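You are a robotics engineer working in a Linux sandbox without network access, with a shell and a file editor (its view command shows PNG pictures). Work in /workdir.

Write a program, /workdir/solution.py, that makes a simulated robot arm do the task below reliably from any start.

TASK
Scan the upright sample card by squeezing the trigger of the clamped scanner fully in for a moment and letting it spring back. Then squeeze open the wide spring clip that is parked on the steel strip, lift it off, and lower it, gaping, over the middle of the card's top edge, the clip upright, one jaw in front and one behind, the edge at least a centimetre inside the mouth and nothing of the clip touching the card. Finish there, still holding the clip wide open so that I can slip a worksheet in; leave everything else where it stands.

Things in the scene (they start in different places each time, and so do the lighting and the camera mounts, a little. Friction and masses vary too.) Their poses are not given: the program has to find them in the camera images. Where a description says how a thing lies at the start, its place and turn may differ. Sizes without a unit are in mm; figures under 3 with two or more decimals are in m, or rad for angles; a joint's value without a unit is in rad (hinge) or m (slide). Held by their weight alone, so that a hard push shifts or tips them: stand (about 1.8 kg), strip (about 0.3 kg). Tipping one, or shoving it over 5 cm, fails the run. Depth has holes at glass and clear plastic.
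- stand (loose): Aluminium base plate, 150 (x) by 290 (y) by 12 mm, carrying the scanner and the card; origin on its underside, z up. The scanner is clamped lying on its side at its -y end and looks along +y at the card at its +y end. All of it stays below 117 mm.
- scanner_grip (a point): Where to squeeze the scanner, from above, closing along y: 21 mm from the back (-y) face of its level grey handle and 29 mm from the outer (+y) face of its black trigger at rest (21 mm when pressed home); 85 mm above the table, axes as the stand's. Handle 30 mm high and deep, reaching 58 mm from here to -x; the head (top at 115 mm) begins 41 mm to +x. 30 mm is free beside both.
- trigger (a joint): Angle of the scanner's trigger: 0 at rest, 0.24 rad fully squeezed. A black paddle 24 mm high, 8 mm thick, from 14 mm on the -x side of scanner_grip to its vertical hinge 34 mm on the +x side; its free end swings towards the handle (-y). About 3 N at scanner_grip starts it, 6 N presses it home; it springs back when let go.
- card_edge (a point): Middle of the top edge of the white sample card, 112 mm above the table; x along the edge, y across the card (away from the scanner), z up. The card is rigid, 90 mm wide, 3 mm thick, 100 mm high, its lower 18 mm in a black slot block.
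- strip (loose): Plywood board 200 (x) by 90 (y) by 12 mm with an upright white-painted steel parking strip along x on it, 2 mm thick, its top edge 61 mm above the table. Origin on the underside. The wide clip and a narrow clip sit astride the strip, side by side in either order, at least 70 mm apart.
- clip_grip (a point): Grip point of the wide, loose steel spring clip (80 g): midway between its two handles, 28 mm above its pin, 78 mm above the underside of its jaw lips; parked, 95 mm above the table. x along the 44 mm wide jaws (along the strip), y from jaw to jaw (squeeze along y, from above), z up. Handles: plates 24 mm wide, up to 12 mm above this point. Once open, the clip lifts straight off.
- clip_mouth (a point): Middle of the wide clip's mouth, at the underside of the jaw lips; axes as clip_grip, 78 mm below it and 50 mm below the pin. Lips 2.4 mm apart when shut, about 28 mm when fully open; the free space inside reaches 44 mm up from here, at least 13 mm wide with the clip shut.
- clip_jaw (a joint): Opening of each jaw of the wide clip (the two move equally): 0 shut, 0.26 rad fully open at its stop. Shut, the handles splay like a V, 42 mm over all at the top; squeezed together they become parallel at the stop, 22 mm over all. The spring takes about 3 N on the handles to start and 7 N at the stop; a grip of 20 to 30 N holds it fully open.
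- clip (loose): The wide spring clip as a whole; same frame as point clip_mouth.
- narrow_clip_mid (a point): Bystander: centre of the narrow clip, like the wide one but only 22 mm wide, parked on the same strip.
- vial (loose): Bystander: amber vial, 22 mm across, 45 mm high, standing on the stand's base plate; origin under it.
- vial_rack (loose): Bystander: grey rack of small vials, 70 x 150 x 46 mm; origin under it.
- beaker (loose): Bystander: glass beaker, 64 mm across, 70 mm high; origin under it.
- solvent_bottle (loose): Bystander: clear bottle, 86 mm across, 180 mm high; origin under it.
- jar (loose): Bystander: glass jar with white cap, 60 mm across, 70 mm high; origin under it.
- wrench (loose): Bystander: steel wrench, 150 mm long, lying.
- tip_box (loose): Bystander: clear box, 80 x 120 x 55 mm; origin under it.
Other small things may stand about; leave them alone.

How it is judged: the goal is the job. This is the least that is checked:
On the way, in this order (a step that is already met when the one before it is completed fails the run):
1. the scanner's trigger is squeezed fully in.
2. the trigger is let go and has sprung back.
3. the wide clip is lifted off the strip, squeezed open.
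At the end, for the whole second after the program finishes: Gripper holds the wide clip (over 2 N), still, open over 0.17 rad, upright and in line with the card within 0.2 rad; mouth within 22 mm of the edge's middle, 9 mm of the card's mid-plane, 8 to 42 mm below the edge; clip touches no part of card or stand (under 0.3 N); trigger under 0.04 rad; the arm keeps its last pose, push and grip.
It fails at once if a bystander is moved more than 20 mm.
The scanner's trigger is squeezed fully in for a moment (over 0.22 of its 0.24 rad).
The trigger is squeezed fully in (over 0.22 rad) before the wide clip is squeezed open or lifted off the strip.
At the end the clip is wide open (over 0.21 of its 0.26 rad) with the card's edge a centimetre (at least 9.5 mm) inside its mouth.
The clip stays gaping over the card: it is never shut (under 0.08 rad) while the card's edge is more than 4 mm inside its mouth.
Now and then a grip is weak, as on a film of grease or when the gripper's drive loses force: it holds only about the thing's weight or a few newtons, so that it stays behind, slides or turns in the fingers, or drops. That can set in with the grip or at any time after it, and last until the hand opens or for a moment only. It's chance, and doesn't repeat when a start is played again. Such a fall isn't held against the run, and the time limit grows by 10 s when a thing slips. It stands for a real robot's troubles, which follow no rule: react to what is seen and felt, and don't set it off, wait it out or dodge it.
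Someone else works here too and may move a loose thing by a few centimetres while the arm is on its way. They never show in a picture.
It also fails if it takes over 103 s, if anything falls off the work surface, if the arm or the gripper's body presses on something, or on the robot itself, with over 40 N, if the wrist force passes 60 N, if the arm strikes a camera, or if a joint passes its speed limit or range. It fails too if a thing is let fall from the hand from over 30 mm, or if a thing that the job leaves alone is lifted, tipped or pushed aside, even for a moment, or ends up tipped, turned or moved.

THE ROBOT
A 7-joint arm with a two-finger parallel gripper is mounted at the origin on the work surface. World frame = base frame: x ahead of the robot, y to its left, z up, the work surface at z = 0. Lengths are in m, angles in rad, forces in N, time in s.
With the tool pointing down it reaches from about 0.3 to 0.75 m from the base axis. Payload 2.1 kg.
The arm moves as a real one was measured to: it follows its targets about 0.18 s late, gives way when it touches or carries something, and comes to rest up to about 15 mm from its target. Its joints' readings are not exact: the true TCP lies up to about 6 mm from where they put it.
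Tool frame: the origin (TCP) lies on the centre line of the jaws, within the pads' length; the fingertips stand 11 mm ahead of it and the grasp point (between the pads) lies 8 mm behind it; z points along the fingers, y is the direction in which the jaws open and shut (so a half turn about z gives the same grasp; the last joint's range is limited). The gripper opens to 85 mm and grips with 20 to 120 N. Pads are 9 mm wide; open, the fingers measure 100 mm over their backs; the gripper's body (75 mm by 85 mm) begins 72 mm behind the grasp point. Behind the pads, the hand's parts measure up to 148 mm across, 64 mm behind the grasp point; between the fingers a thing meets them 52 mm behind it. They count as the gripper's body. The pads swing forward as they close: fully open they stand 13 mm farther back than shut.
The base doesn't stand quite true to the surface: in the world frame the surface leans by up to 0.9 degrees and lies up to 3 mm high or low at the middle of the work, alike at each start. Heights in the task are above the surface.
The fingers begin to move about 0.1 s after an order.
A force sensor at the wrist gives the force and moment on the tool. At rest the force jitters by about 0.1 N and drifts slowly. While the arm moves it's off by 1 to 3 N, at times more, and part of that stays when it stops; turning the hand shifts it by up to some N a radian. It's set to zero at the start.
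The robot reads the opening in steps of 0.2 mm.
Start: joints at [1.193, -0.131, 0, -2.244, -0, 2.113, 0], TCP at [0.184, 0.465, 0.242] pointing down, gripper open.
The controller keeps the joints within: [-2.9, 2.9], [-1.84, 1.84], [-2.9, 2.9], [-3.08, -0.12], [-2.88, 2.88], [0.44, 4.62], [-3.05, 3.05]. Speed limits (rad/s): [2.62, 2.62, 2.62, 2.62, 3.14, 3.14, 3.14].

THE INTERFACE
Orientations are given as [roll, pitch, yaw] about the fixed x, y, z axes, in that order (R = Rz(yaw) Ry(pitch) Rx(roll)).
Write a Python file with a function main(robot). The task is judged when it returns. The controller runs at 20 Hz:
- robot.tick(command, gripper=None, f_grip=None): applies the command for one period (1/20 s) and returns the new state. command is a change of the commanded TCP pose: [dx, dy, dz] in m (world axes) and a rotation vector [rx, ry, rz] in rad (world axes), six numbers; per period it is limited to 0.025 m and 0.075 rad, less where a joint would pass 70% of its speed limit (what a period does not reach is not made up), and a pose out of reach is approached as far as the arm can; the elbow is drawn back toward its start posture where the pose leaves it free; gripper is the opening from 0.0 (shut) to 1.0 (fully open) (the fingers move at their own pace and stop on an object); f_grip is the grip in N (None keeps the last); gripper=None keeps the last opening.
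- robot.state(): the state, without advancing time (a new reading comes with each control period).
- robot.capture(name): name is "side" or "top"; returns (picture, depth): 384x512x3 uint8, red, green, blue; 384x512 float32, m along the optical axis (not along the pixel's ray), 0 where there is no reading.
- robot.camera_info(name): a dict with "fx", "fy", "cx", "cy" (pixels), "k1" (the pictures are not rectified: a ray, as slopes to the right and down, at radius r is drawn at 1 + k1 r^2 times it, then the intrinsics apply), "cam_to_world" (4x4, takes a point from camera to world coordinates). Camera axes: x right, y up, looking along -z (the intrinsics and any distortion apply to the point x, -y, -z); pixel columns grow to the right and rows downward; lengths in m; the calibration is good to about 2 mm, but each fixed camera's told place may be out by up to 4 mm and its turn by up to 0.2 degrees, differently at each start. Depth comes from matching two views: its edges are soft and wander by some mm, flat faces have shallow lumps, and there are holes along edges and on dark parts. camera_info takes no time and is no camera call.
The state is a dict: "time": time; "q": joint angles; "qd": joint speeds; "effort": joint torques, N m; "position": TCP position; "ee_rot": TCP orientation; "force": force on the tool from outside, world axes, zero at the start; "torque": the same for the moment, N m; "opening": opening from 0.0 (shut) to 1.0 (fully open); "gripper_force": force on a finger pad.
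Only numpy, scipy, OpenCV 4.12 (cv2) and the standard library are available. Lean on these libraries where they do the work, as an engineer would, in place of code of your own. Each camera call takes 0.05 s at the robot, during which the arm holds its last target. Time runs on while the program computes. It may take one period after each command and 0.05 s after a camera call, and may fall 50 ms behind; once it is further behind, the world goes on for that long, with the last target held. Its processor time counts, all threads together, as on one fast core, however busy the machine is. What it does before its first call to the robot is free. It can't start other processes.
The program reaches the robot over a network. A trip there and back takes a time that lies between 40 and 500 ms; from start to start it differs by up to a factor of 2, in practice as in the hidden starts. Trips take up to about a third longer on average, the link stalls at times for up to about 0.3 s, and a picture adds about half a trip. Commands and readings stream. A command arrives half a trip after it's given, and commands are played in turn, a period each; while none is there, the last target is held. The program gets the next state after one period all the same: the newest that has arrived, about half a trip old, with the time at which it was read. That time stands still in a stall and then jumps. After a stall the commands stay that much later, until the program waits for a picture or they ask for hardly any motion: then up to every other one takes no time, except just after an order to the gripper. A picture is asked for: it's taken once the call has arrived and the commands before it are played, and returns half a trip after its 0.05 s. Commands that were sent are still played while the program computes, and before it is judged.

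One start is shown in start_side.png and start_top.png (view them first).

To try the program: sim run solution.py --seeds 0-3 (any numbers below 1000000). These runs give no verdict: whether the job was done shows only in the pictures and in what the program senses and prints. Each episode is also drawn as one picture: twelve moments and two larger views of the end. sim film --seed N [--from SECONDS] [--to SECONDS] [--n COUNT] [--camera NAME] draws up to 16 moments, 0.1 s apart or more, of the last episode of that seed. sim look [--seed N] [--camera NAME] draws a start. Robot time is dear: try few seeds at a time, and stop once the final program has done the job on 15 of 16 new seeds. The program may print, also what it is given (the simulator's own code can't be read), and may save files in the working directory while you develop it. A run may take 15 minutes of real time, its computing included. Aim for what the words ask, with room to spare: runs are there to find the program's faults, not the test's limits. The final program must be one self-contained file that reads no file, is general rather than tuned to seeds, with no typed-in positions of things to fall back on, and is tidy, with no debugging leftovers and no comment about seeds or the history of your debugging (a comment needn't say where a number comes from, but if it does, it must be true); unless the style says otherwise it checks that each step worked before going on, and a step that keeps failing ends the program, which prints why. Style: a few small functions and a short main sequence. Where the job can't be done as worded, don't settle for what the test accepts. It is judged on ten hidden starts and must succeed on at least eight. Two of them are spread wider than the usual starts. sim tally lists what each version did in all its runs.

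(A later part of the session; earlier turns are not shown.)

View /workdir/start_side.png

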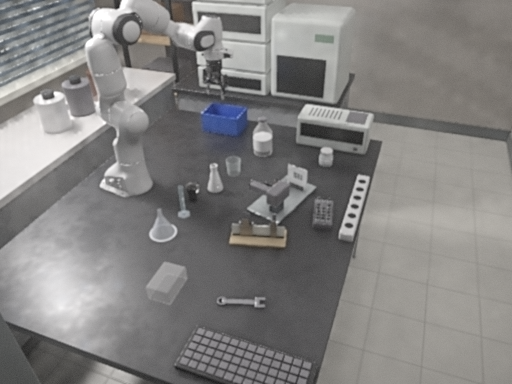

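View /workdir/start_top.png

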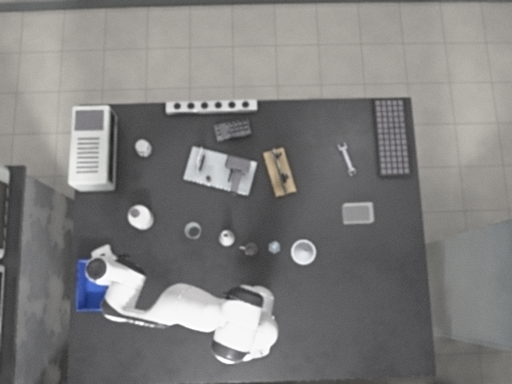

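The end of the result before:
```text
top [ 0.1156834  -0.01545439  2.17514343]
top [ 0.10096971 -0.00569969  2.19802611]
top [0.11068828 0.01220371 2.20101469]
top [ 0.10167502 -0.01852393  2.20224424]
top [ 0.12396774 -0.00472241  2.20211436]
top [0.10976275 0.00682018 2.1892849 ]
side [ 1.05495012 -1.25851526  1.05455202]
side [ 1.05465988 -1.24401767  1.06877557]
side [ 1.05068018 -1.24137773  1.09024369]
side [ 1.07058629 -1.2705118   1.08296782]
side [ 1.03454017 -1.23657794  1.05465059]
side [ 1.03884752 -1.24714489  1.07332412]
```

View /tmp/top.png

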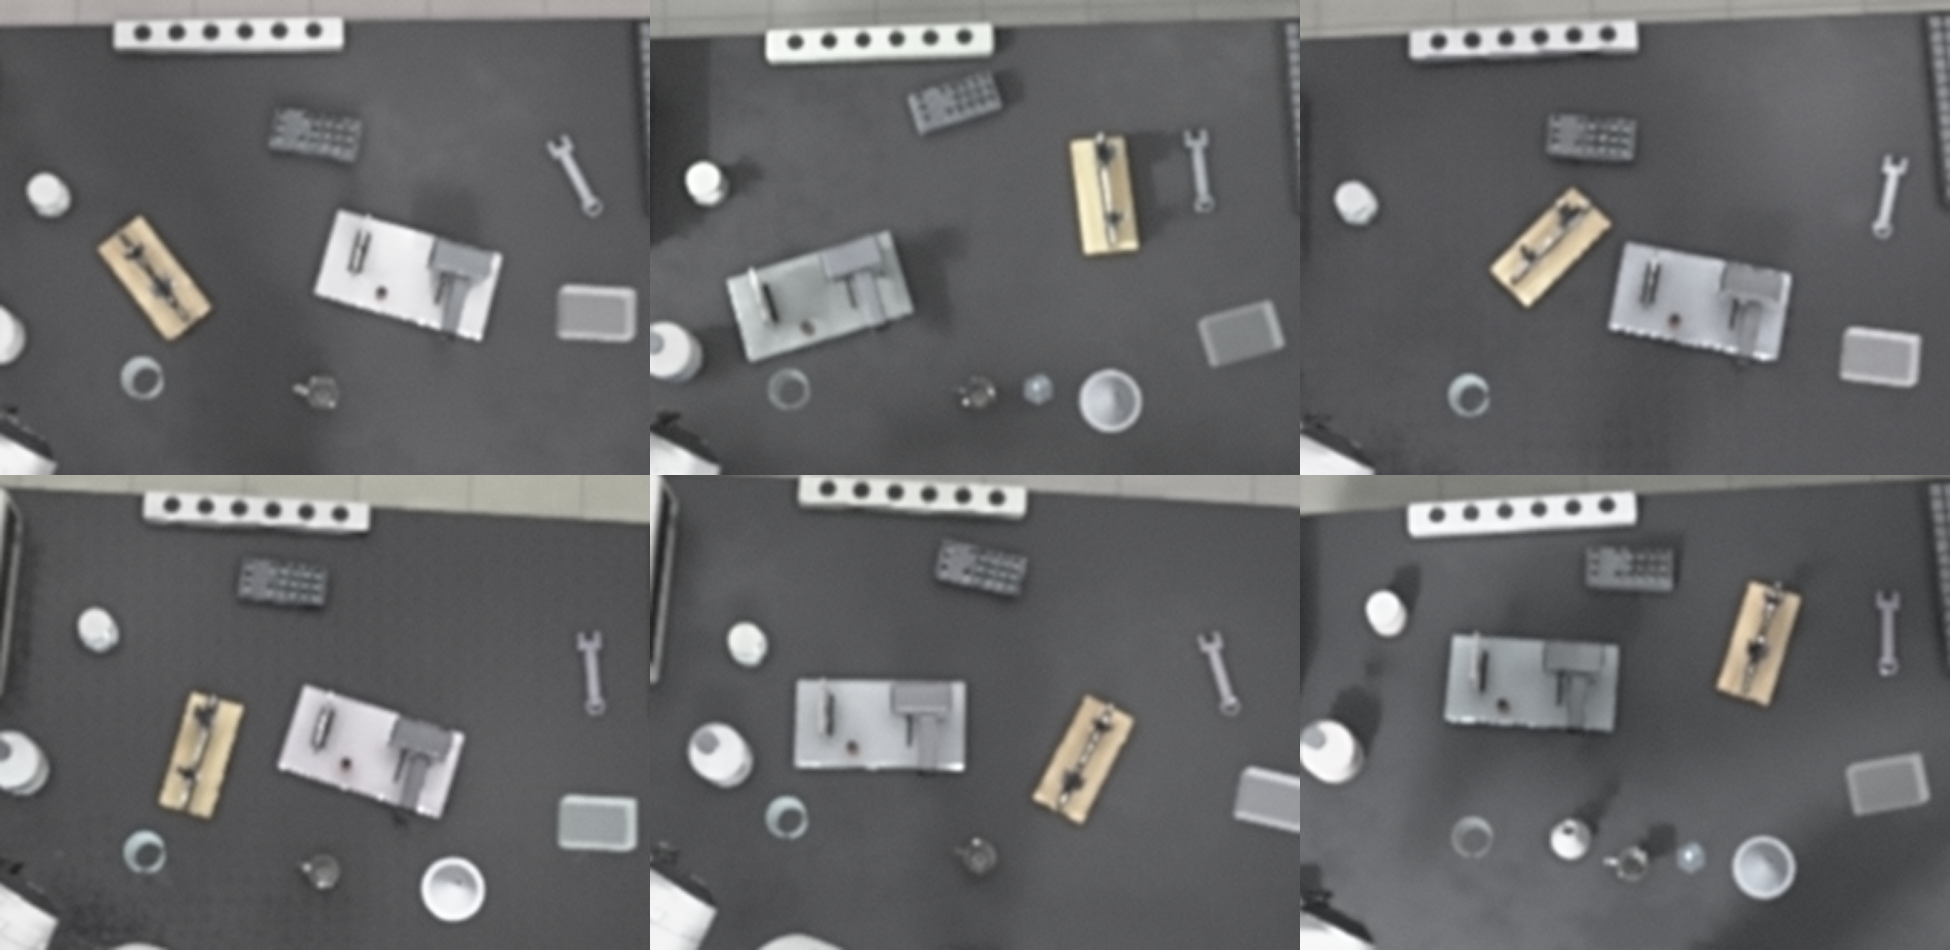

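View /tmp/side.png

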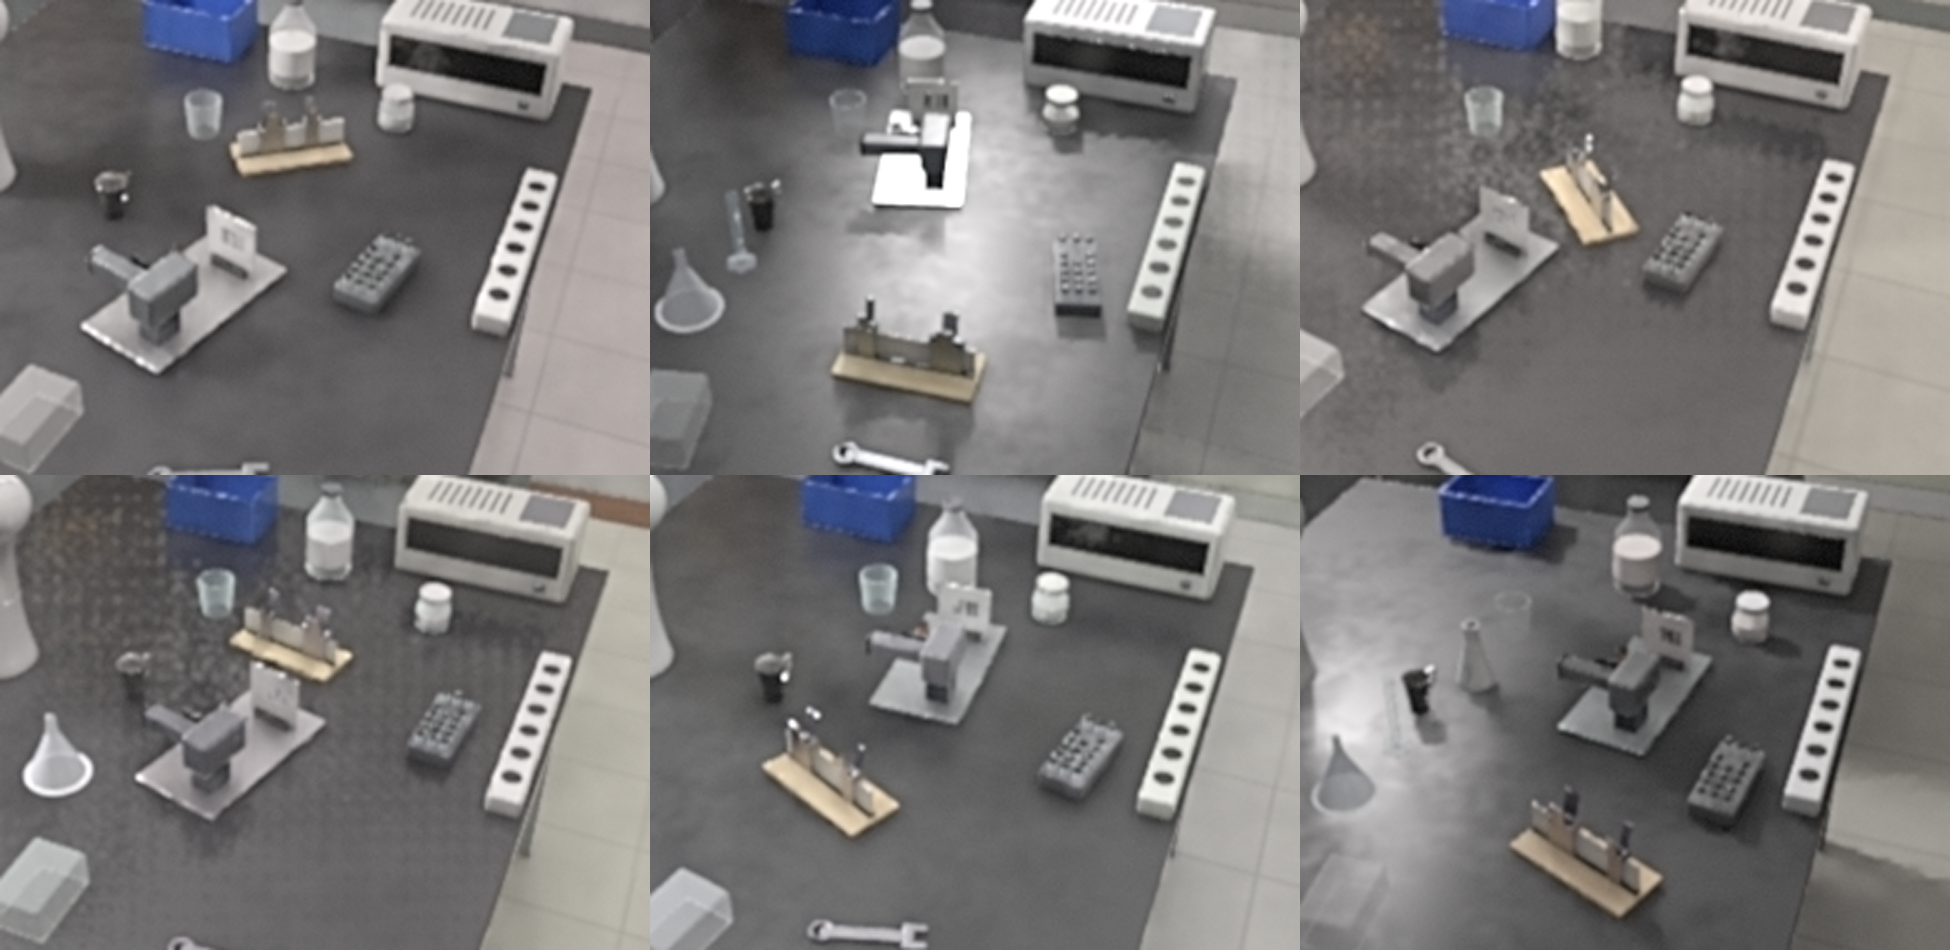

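```bash
cd /workdir; sim look --seed 0 --camera foo; sim look --seed 0; sim tally; ls -la pics; file pics/*
```

```text
picture: /workdir/pics/look_2.png
version 1, dev/grab.py: 6 runs, on seeds 0-5; peak wrist force 0 N, highest fall 0 mm, largest shift of a thing to be left alone 0 mm
The program as it stands hasn't run.
total 272
drwxr-xr-x 2 agent agent   4096 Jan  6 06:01 .
drwxr-xr-x 5 agent agent   4096 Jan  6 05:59 ..
-rw-r--r-- 1 agent agent 267476 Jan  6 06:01 look_2.png
refused: cameras: side, top
bash: file: command not found
```

View /workdir/pics/look_2.png

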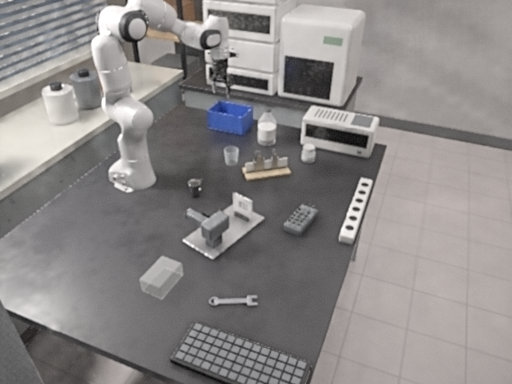

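```bash
cd /workdir; cat > dev/geo.py <<'E'
import pickle,glob,numpy as np,cv2
from scipy import ndimage as ni, optimize as op
class V:
    def __init__(s,I,caps):
        s.I=I; s.rgb=np.mean([c[0] for c in caps],0).astype(np.float32)
        D=np.array([c[1] for c in caps]); n=(D>0).sum(0); s.d=np.where(n>0,D.sum(0)/np.maximum(n,1),np.nan)
        s.K=np.array([[I['fx'],0,I['cx']],[0,I['fy'],I['cy']],[0,0,1]]); s.k=np.array([I['k1'],0,0,0])
        T=I['cam_to_world']; s.R=T[:3,:3]*[1,-1,-1]; s.t=T[:3,3]
        v,u=np.mgrid[:384,:512]
        xy=cv2.undistortPoints(np.stack([u,v],-1).reshape(-1,1,2).astype(float),s.K,s.k).reshape(384,512,2)
        s.ray=np.dstack([xy,np.ones((384,512))])@s.R.T
        s.P=s.t+s.ray*s.d[...,None]
    def proj(s,P):
        c=(P-s.t)@s.R; xy=c[...,:2]/c[...,2:]; xy=xy*(1+s.k[0]*(xy**2).sum(-1,keepdims=True))
        return xy*[s.I['fx'],s.I['fy']]+[s.I['cx'],s.I['cy']]
    def samp(s,P,img=None):
        uv=s.proj(P).astype(np.float32); return cv2.remap(s.rgb if img is None else img,uv[...,0],uv[...,1],cv2.INTER_CUBIC)
def load():
    out=[]
    for f in sorted(glob.glob('/workdir/data/g*.pkl')):
        d=pickle.load(open(f,'rb')); out.append({n:V(d['info'][n],d[n]) for n in('top','side')})
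    return out
if __name__=='__main__':
  for S in load():
    for n,v in S.items():
        P=v.P.reshape(-1,3); P=P[(P[:,0]>.15)&(P[:,0]<.8)&(abs(P[:,1])<.5)&(abs(P[:,2])<.04)]
        A=np.c_[P[:,0]-.5,P[:,1],np.ones(len(P))]
        r=op.least_squares(lambda c:A@c-P[:,2],np.zeros(3),loss='cauchy',f_scale=.004)
        print(n,r.x.round(4),np.std(r.fun).round(4),end=' | ')
    print()
E
python3 dev/geo.py
```

```text
top [-0.0106  0.0034 -0.0003] 0.0077 | side [-0.0171  0.0022  0.0072] 0.006 | 
top [-0.0123  0.007  -0.0038] 0.0074 | side [-0.0157 -0.001  -0.0012] 0.0067 | 
top [-0.0096  0.0024 -0.0003] 0.0076 | side [-0.0101  0.0003 -0.0035] 0.007 | 
top [-0.0137  0.0034 -0.0021] 0.0077 | side [-0.0124  0.0008 -0.0001] 0.007 | 
top [-0.0111  0.0021 -0.    ] 0.0073 | side [-0.0143 -0.0034 -0.005 ] 0.007 | 
top [-0.0089  0.0029  0.0016] 0.0072 | side [-0.0102  0.0033  0.0033] 0.0065 |
```

```bash
cd /workdir; cat > dev/per.py <<'E'
from geo import *
import time
def plane(v):
    P=v.P[::2,::2].reshape(-1,3); P=P[(P[:,0]>.15)&(P[:,0]<.8)&(abs(P[:,1])<.5)&(abs(P[:,2])<.04)]
    A=np.c_[P[:,:2],np.ones(len(P))]
    return op.least_squares(lambda c:A@c-P[:,2],np.zeros(3),jac=lambda c:A,loss='cauchy',f_scale=.005).x
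def W(pose,L,pl):
    L=np.asarray(L,float); c,s=np.cos(pose[2]),np.sin(pose[2])
    x=pose[0]+c*L[...,0]-s*L[...,1]; y=pose[1]+s*L[...,0]+c*L[...,1]
    return np.stack([x,y,L[...,2]+pl[0]*x+pl[1]*y+pl[2]],-1)
def rim(size):
    t=np.linspace(-.45,.45,30)[:,None]; P=[];N=[]
    for n in ([1,0],[-1,0],[0,1],[0,-1]):
        n=np.array(n); P.append((n/2+t*n[::-1])*size); N.append(n+0*t)
    z=np.zeros((4,30,1))
    return np.concatenate([P,z+.012],-1),np.concatenate([N,z],-1)
def find(v,img,size,pl):
    st=.005; g=np.arange(-130,131)*st; X,Y=np.meshgrid(g,g,indexing='ij')
    o=v.samp(W((.55,0,0),np.dstack([X,Y,0*X+.012]),pl),img)
    best=(-9,)
    a,b=np.round(np.array(size)/st/2).astype(int)
    ok=((abs(X)<.3)&(abs(Y)<.5)).astype(np.float32)
    for yaw in np.arange(-90,90,4):
        M=cv2.getRotationMatrix2D((130,130),-yaw,1)
        r=cv2.warpAffine(o,M,o.shape)
        gx=cv2.blur(np.roll(r,2,0)-np.roll(r,-2,0),(2*b-1,1)); gy=cv2.blur(np.roll(r,2,1)-np.roll(r,-2,1),(1,2*a-1))
        E=np.array([np.roll(gx,-a,0),-np.roll(gx,a,0),np.roll(gy,-b,1),-np.roll(gy,b,1)])
        s=(E.min(0)+.25*E.mean(0))*cv2.warpAffine(ok,M,o.shape)
        i,j=np.unravel_index(s.argmax(),s.shape)
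        if s[i,j]>best[0]:
            y=np.radians(yaw); best=(s[i,j],np.r_[W((.55,0,y),[g[i],g[j],0],pl)[:2],y])
    P,N=rim(size); 
    def f(q):
        p=best[1]+q*[.001,.001,.01]
        uv=v.proj(W(p,np.array([P-.003*N,P+.003*N]),pl)); s=ni.map_coordinates(img,[uv[...,1],uv[...,0]],order=1)
        return -(s[0]-s[1]).mean()
    r=op.minimize(f,np.zeros(3),method='Nelder-Mead',options=dict(initial_simplex=np.vstack([np.zeros(3),3*np.eye(3)]),xatol=.05,fatol=1e-4))
    return best[1]+r.x*[.001,.001,.01],best[0],-r.fun
def grey(v): return np.log(v.rgb.mean(-1)+10)
def wood(v): return (v.rgb[...,0]+v.rgb[...,1]-2*v.rgb[...,2])/(v.rgb.sum(-1)+60)*3
if __name__=='__main__':
  A=[];B=[];R=[]
  for S in load():
    v=S['top'];t=time.time(); pl=plane(v); pl2=plane(S['side'])
    p,s1,s2=find(v,grey(v),(.15,.29),pl); q,s3,s4=find(v,wood(v),(.2,.09),pl)
    print(p.round(4),np.round([s1,s2],2),q.round(4),np.round([s3,s4],2),time.time()-t)
    R.append((p,q,pl,pl2))
    X,Y=np.meshgrid(np.arange(-100,100,.5)/1e3,np.arange(160,-160,-.5)/1e3)
    A.append(np.vstack([v.samp(W(p,np.dstack([X,Y,0*X+z]),pl)) for z in(.012,.1)]))
    X,Y=np.meshgrid(np.arange(-120,120,.5)/1e3,np.arange(60,-60,-.5)/1e3)
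    B.append(np.hstack([v.samp(W(q,np.dstack([X,Y,0*X+.06]),pl)),v.samp(W(q,np.dstack([X,Y*0,Y+.06]),pl)),S['side'].samp(W(q,np.dstack([X,Y*0,Y+.06]),pl2))]))
  pickle.dump(R,open('/tmp/R.pkl','wb'))
  m=np.mean(A,0); m=np.hstack([m[:640],m[640:]]); m=cv2.resize(m,None,fx=2,fy=2)
  for k in range(0,1600,80): m[::4,k]=(255,0,0)
  for k in range(0,1280,80): m[k,::4]=(255,0,0)
  cv2.imwrite('/tmp/a.png',m[...,::-1]); cv2.imwrite('/tmp/b.png',np.vstack(B)[...,::-1]);cv2.imwrite('/tmp/c.png',np.hstack(A[:5])[...,::-1])
E
cd dev; python3 per.py
```

View /tmp/a.png

View /tmp/b.png

```text
[ 0.486  -0.1538 -0.2984] [1.02 0.44] [0.4736 0.2792 0.6561] [0.2  0.09] 0.5277538299560547
[0.4577 0.2733 0.2695] [0.8 0.4] [ 0.6332 -0.2245  0.2458] [0.15 0.05] 0.5478198528289795
[ 0.4403 -0.1364 -0.2483] [0.96 0.4 ] [ 0.5569  0.1093 -0.9651] [0.18 0.06] 0.5755457878112793
[ 0.49   -0.0795 -0.2578] [0.98 0.43] [ 0.4788  0.2094 -0.3505] [0.18 0.06] 0.5216982364654541
[0.5024 0.173  0.0426] [0.95 0.39] [ 0.4724 -0.184  -0.5522] [0.21 0.06] 0.558037281036377
[ 0.6062  0.1465 -0.1224] [0.86 0.38] [ 0.6665 -0.2453 -0.3759] [0.17 0.08] 0.5692641735076904
[ WARN:0@6.889] global loadsave.cpp:1063 imwrite_ Unsupported depth image for selected encoder is fallbacked to CV_8U.
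```

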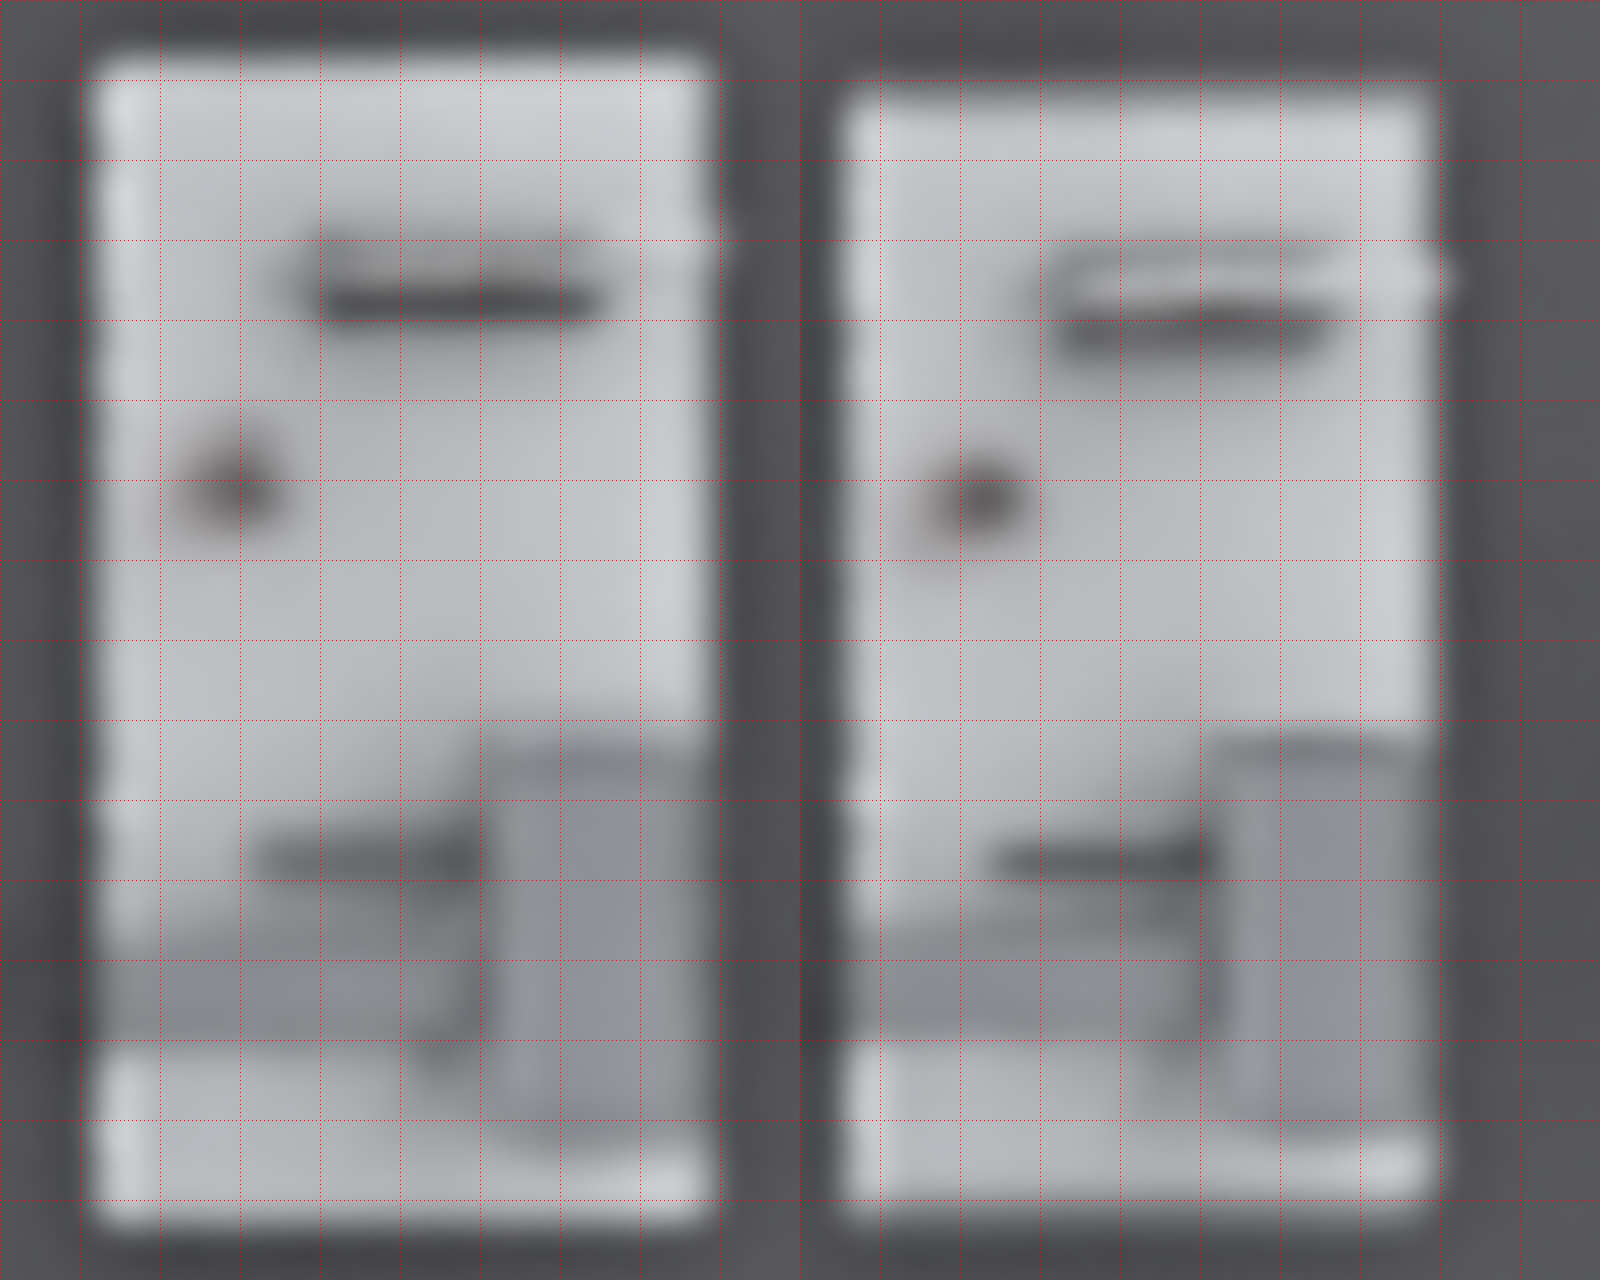

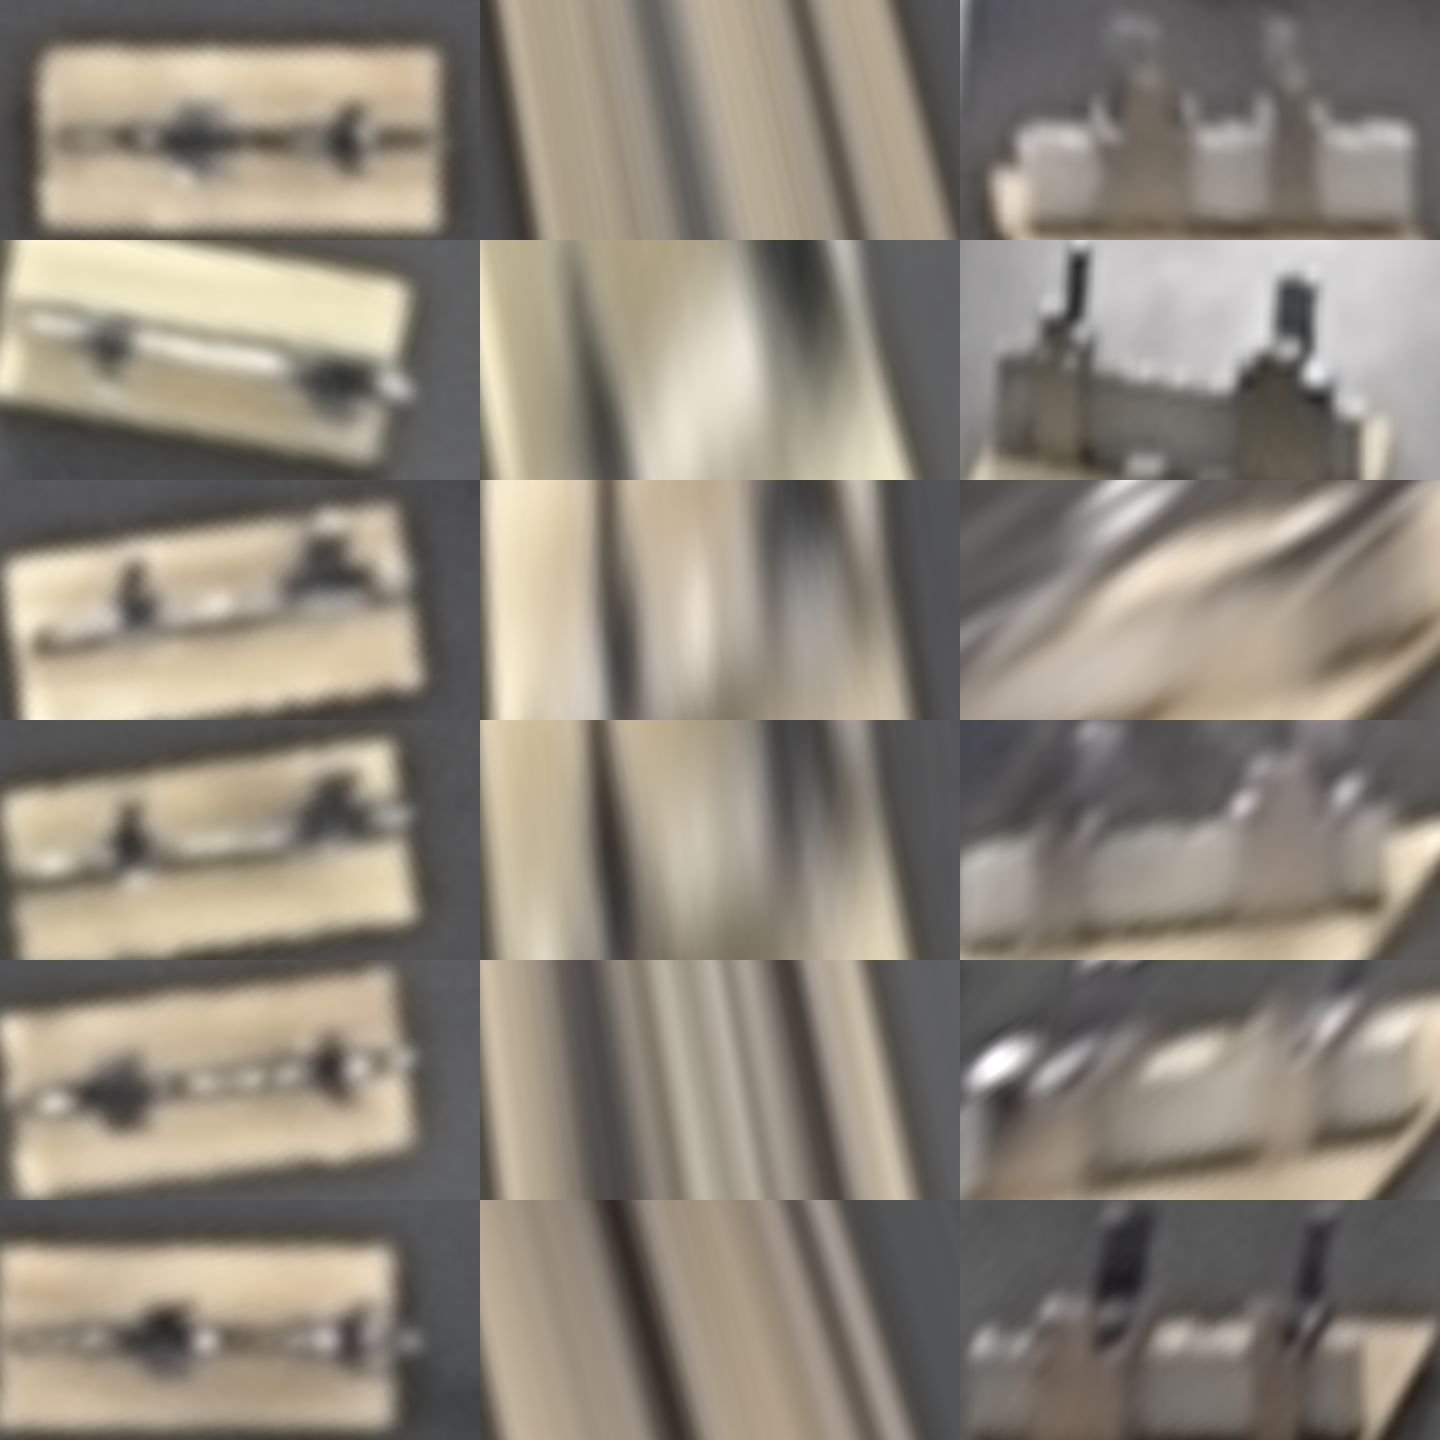

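```bash
cd /workdir/dev; python3 - <<'E'
s=open('per.py').read()
s=s.replace("find(v,wood(v),(.2,.09),pl)","find(v,grey(v),(.2,.09),pl)")
open('per.py','w').write(s)
from per import *
S=load()
cv2.imwrite('/tmp/d.png',np.vstack([np.hstack([cv2.resize(np.clip(wood(s['top'])[110:260,140:360]*400+60,0,255),None,fx=3,fy=3,interpolation=0) for s in S[k:k+3]]) for k in (0,3)]))
E
python3 per.py
```

View /tmp/b.png

View /tmp/d.png

```text
[ 0.486  -0.1538 -0.2984] [1.02 0.44] [0.4866 0.2771 0.6542] [0.97 0.4 ] 0.48748183250427246
[0.4577 0.2733 0.2695] [0.8 0.4] [ 0.6207 -0.2236  0.0672] [0.76 0.34] 0.45145702362060547
[ 0.4403 -0.1364 -0.2483] [0.96 0.4 ] [ 0.5476  0.1177 -0.8146] [1.   0.39] 0.5225472450256348
[ 0.49   -0.0795 -0.2578] [0.98 0.43] [ 0.4688  0.2123 -0.2123] [0.96 0.4 ] 0.5012509822845459
[0.5024 0.173  0.0426] [0.95 0.39] [ 0.4641 -0.1799 -0.4286] [0.86 0.36] 0.48001670837402344
[ 0.6062  0.1465 -0.1224] [0.86 0.38] [ 0.6529 -0.2506 -0.3759] [0.9  0.39] 0.4909515380859375
[ WARN:0@1.739] global loadsave.cpp:1063 imwrite_ Unsupported depth image for selected encoder is fallbacked to CV_8U.
[ WARN:0@6.064] global loadsave.cpp:1063 imwrite_ Unsupported depth image for selected encoder is fallbacked to CV_8U.
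```

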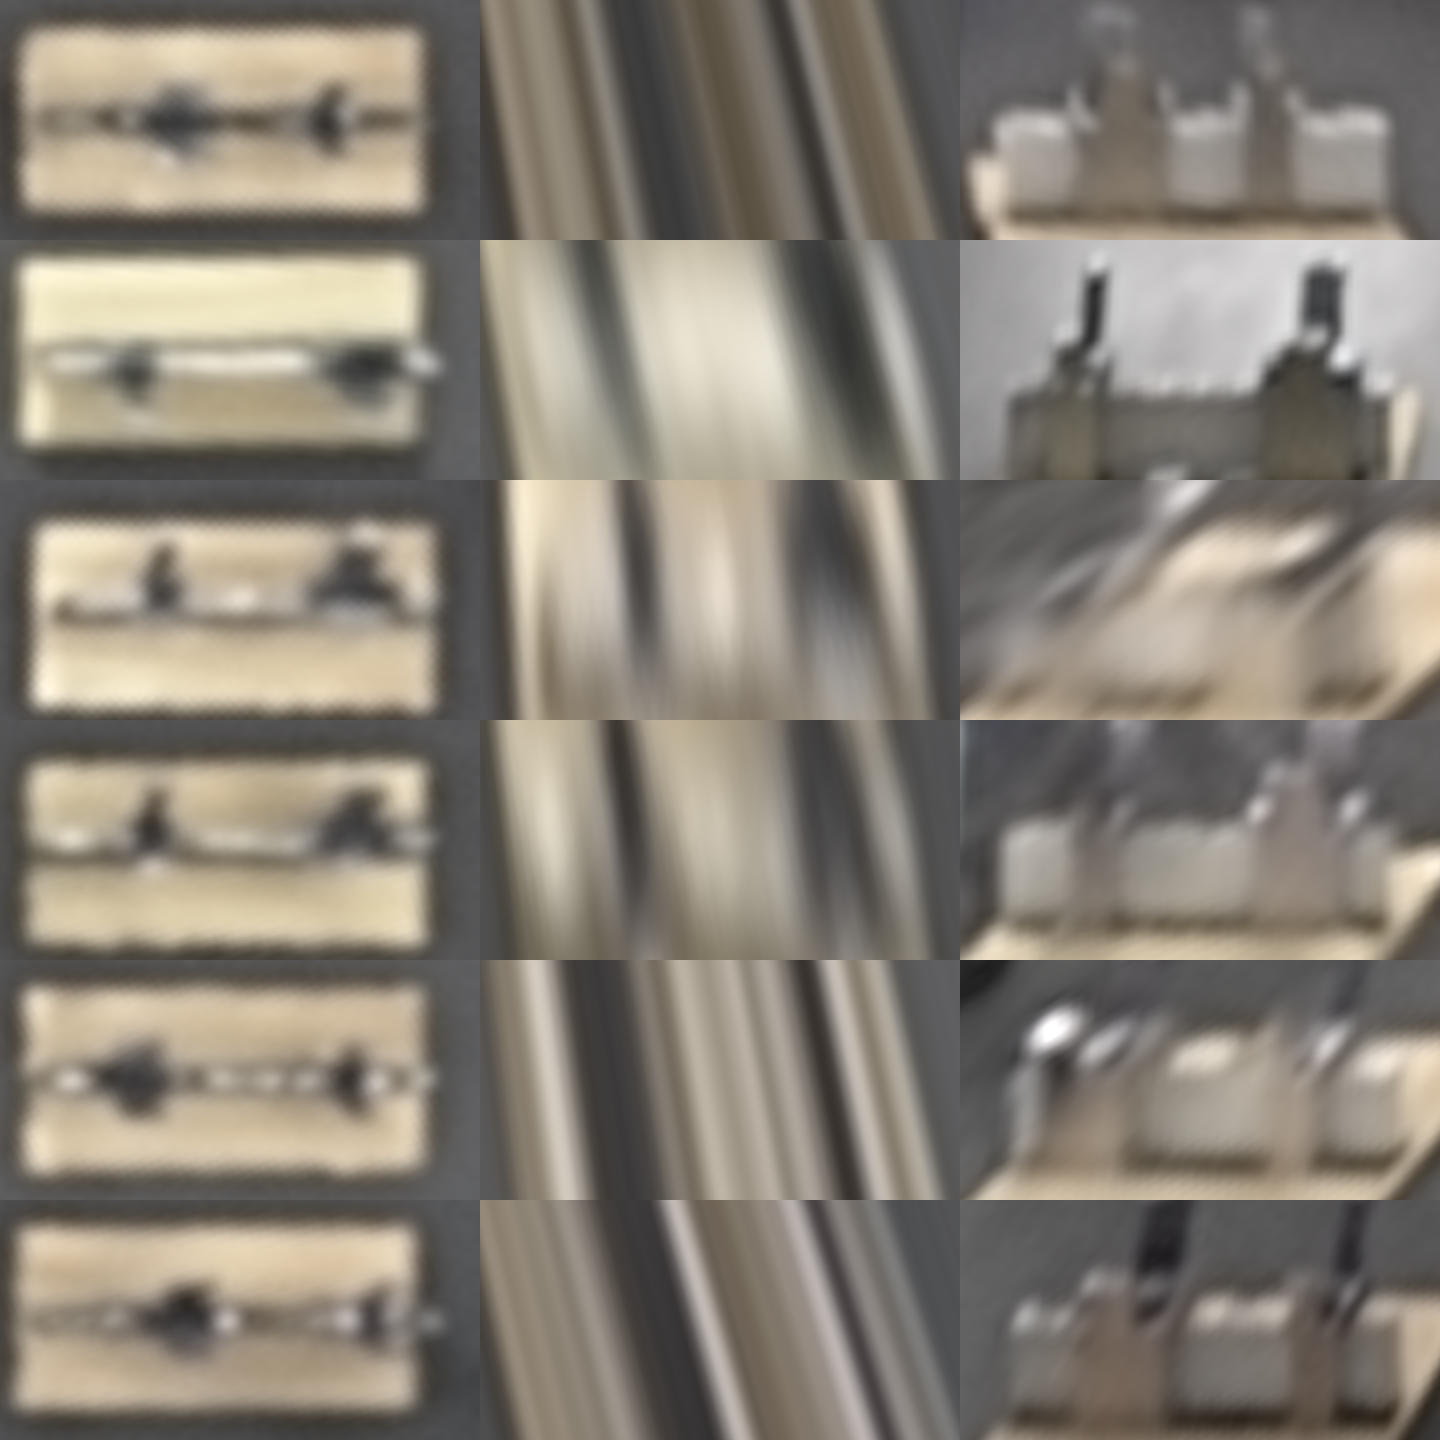

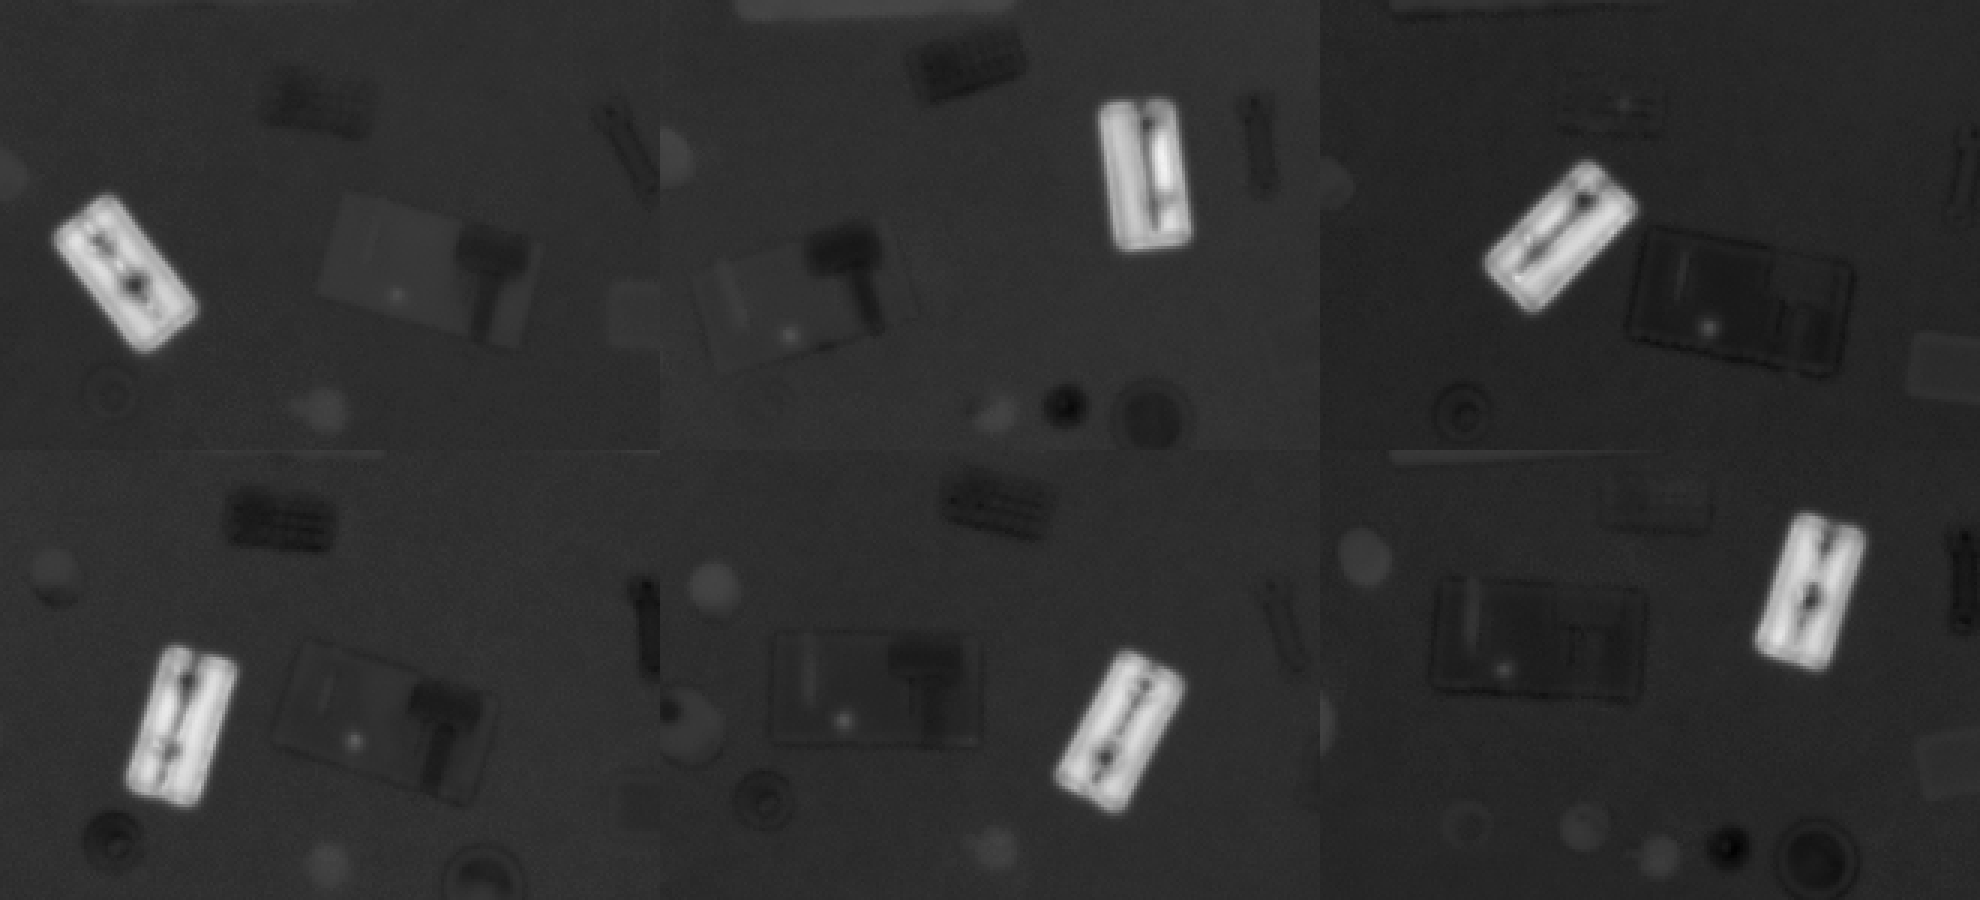

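```bash
cd /workdir/dev; cat > m.py <<'E'
from per import *
R=pickle.load(open('/tmp/R.pkl','rb'))
A=[];B=[];C=[]
for S,(p,q,pl,pl2) in zip(load(),R):
    v=S['side']; img=grey(v)
    P,N=rim((.15,.29))
    def f(q):
        uv=v.proj(W(p+q*[.001,.001,.01],np.array([P-.003*N,P+.003*N]),pl2)); s=ni.map_coordinates(img,[uv[...,1],uv[...,0]],order=1)
        return -(s[0]-s[1]).mean()
    r=op.minimize(f,np.zeros(3),method='Nelder-Mead',options=dict(initial_simplex=np.vstack([np.zeros(3),4*np.eye(3)])))
    p2=p+r.x*[.001,.001,.01]; print(r.x.round(1))
    X,Y=np.meshgrid(np.arange(-80,80,.5)/1e3,np.arange(140,0,-.5)/1e3)
    a=v.samp(W(p2,np.dstack([X,0*X+.0885,Y]),pl2))
    X,Y=np.meshgrid(np.arange(-80,80,.5)/1e3,np.arange(160,20,-.5)/1e3)
    b=S['top'].samp(W(p,np.dstack([X,Y,0*X+.03]),pl))
    c=S['top'].samp(W(p,np.dstack([X,Y,0*X+.112]),pl))
    X,Y=np.meshgrid(np.arange(-110,50,.5)/1e3,np.arange(0,-140,-.5)/1e3)
    d=S['top'].samp(W(p,np.dstack([X,Y,0*X+.098]),pl))
    m=np.vstack([a,b,c,d]); m[::3,::40]=(255,0,0); m[::40,::3]=(255,0,0); A.append(m)
    # depth points on card
    Q=v.P.reshape(-1,3)-W(p2,[0,0,0],pl2); c,s=np.cos(p2[2]),np.sin(p2[2]); Q=Q@np.array([[c,-s,0],[s,c,0],[0,0,1]])
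    k=(abs(Q[:,0]-.012)<.07)&(abs(Q[:,1]-.09)<.02)&(Q[:,2]>.05)&(Q[:,2]<.1); print(np.percentile(Q[k],[3,50,97],axis=0).round(4).T[:2].ravel())
cv2.imwrite('/tmp/a.png',np.clip(np.hstack(A)[...,::-1],0,255).astype(np.uint8))
E
python3 m.py
```

View /tmp/a.png

```text
[  0.2 -11.5   1.1]
[-0.0345  0.0073  0.0451  0.0877  0.0916  0.1064]
[  7.  -18.7  -0.5]
[-0.0311  0.0105  0.0469  0.0787  0.0939  0.1083]
[-1.3 -1.7  0.9]
[-0.0366  0.0074  0.0439  0.0881  0.0911  0.1062]
[ 2.6 -2.9  0.8]
[-0.033   0.0124  0.0462  0.0915  0.0962  0.1063]
[ 4.  -2.1 -0.1]
[-0.0356  0.0051  0.0459  0.0798  0.095   0.1052]
[ 2.3 -5.5 -1.5]
[-0.034   0.0098  0.0454  0.0923  0.0953  0.1066]
```

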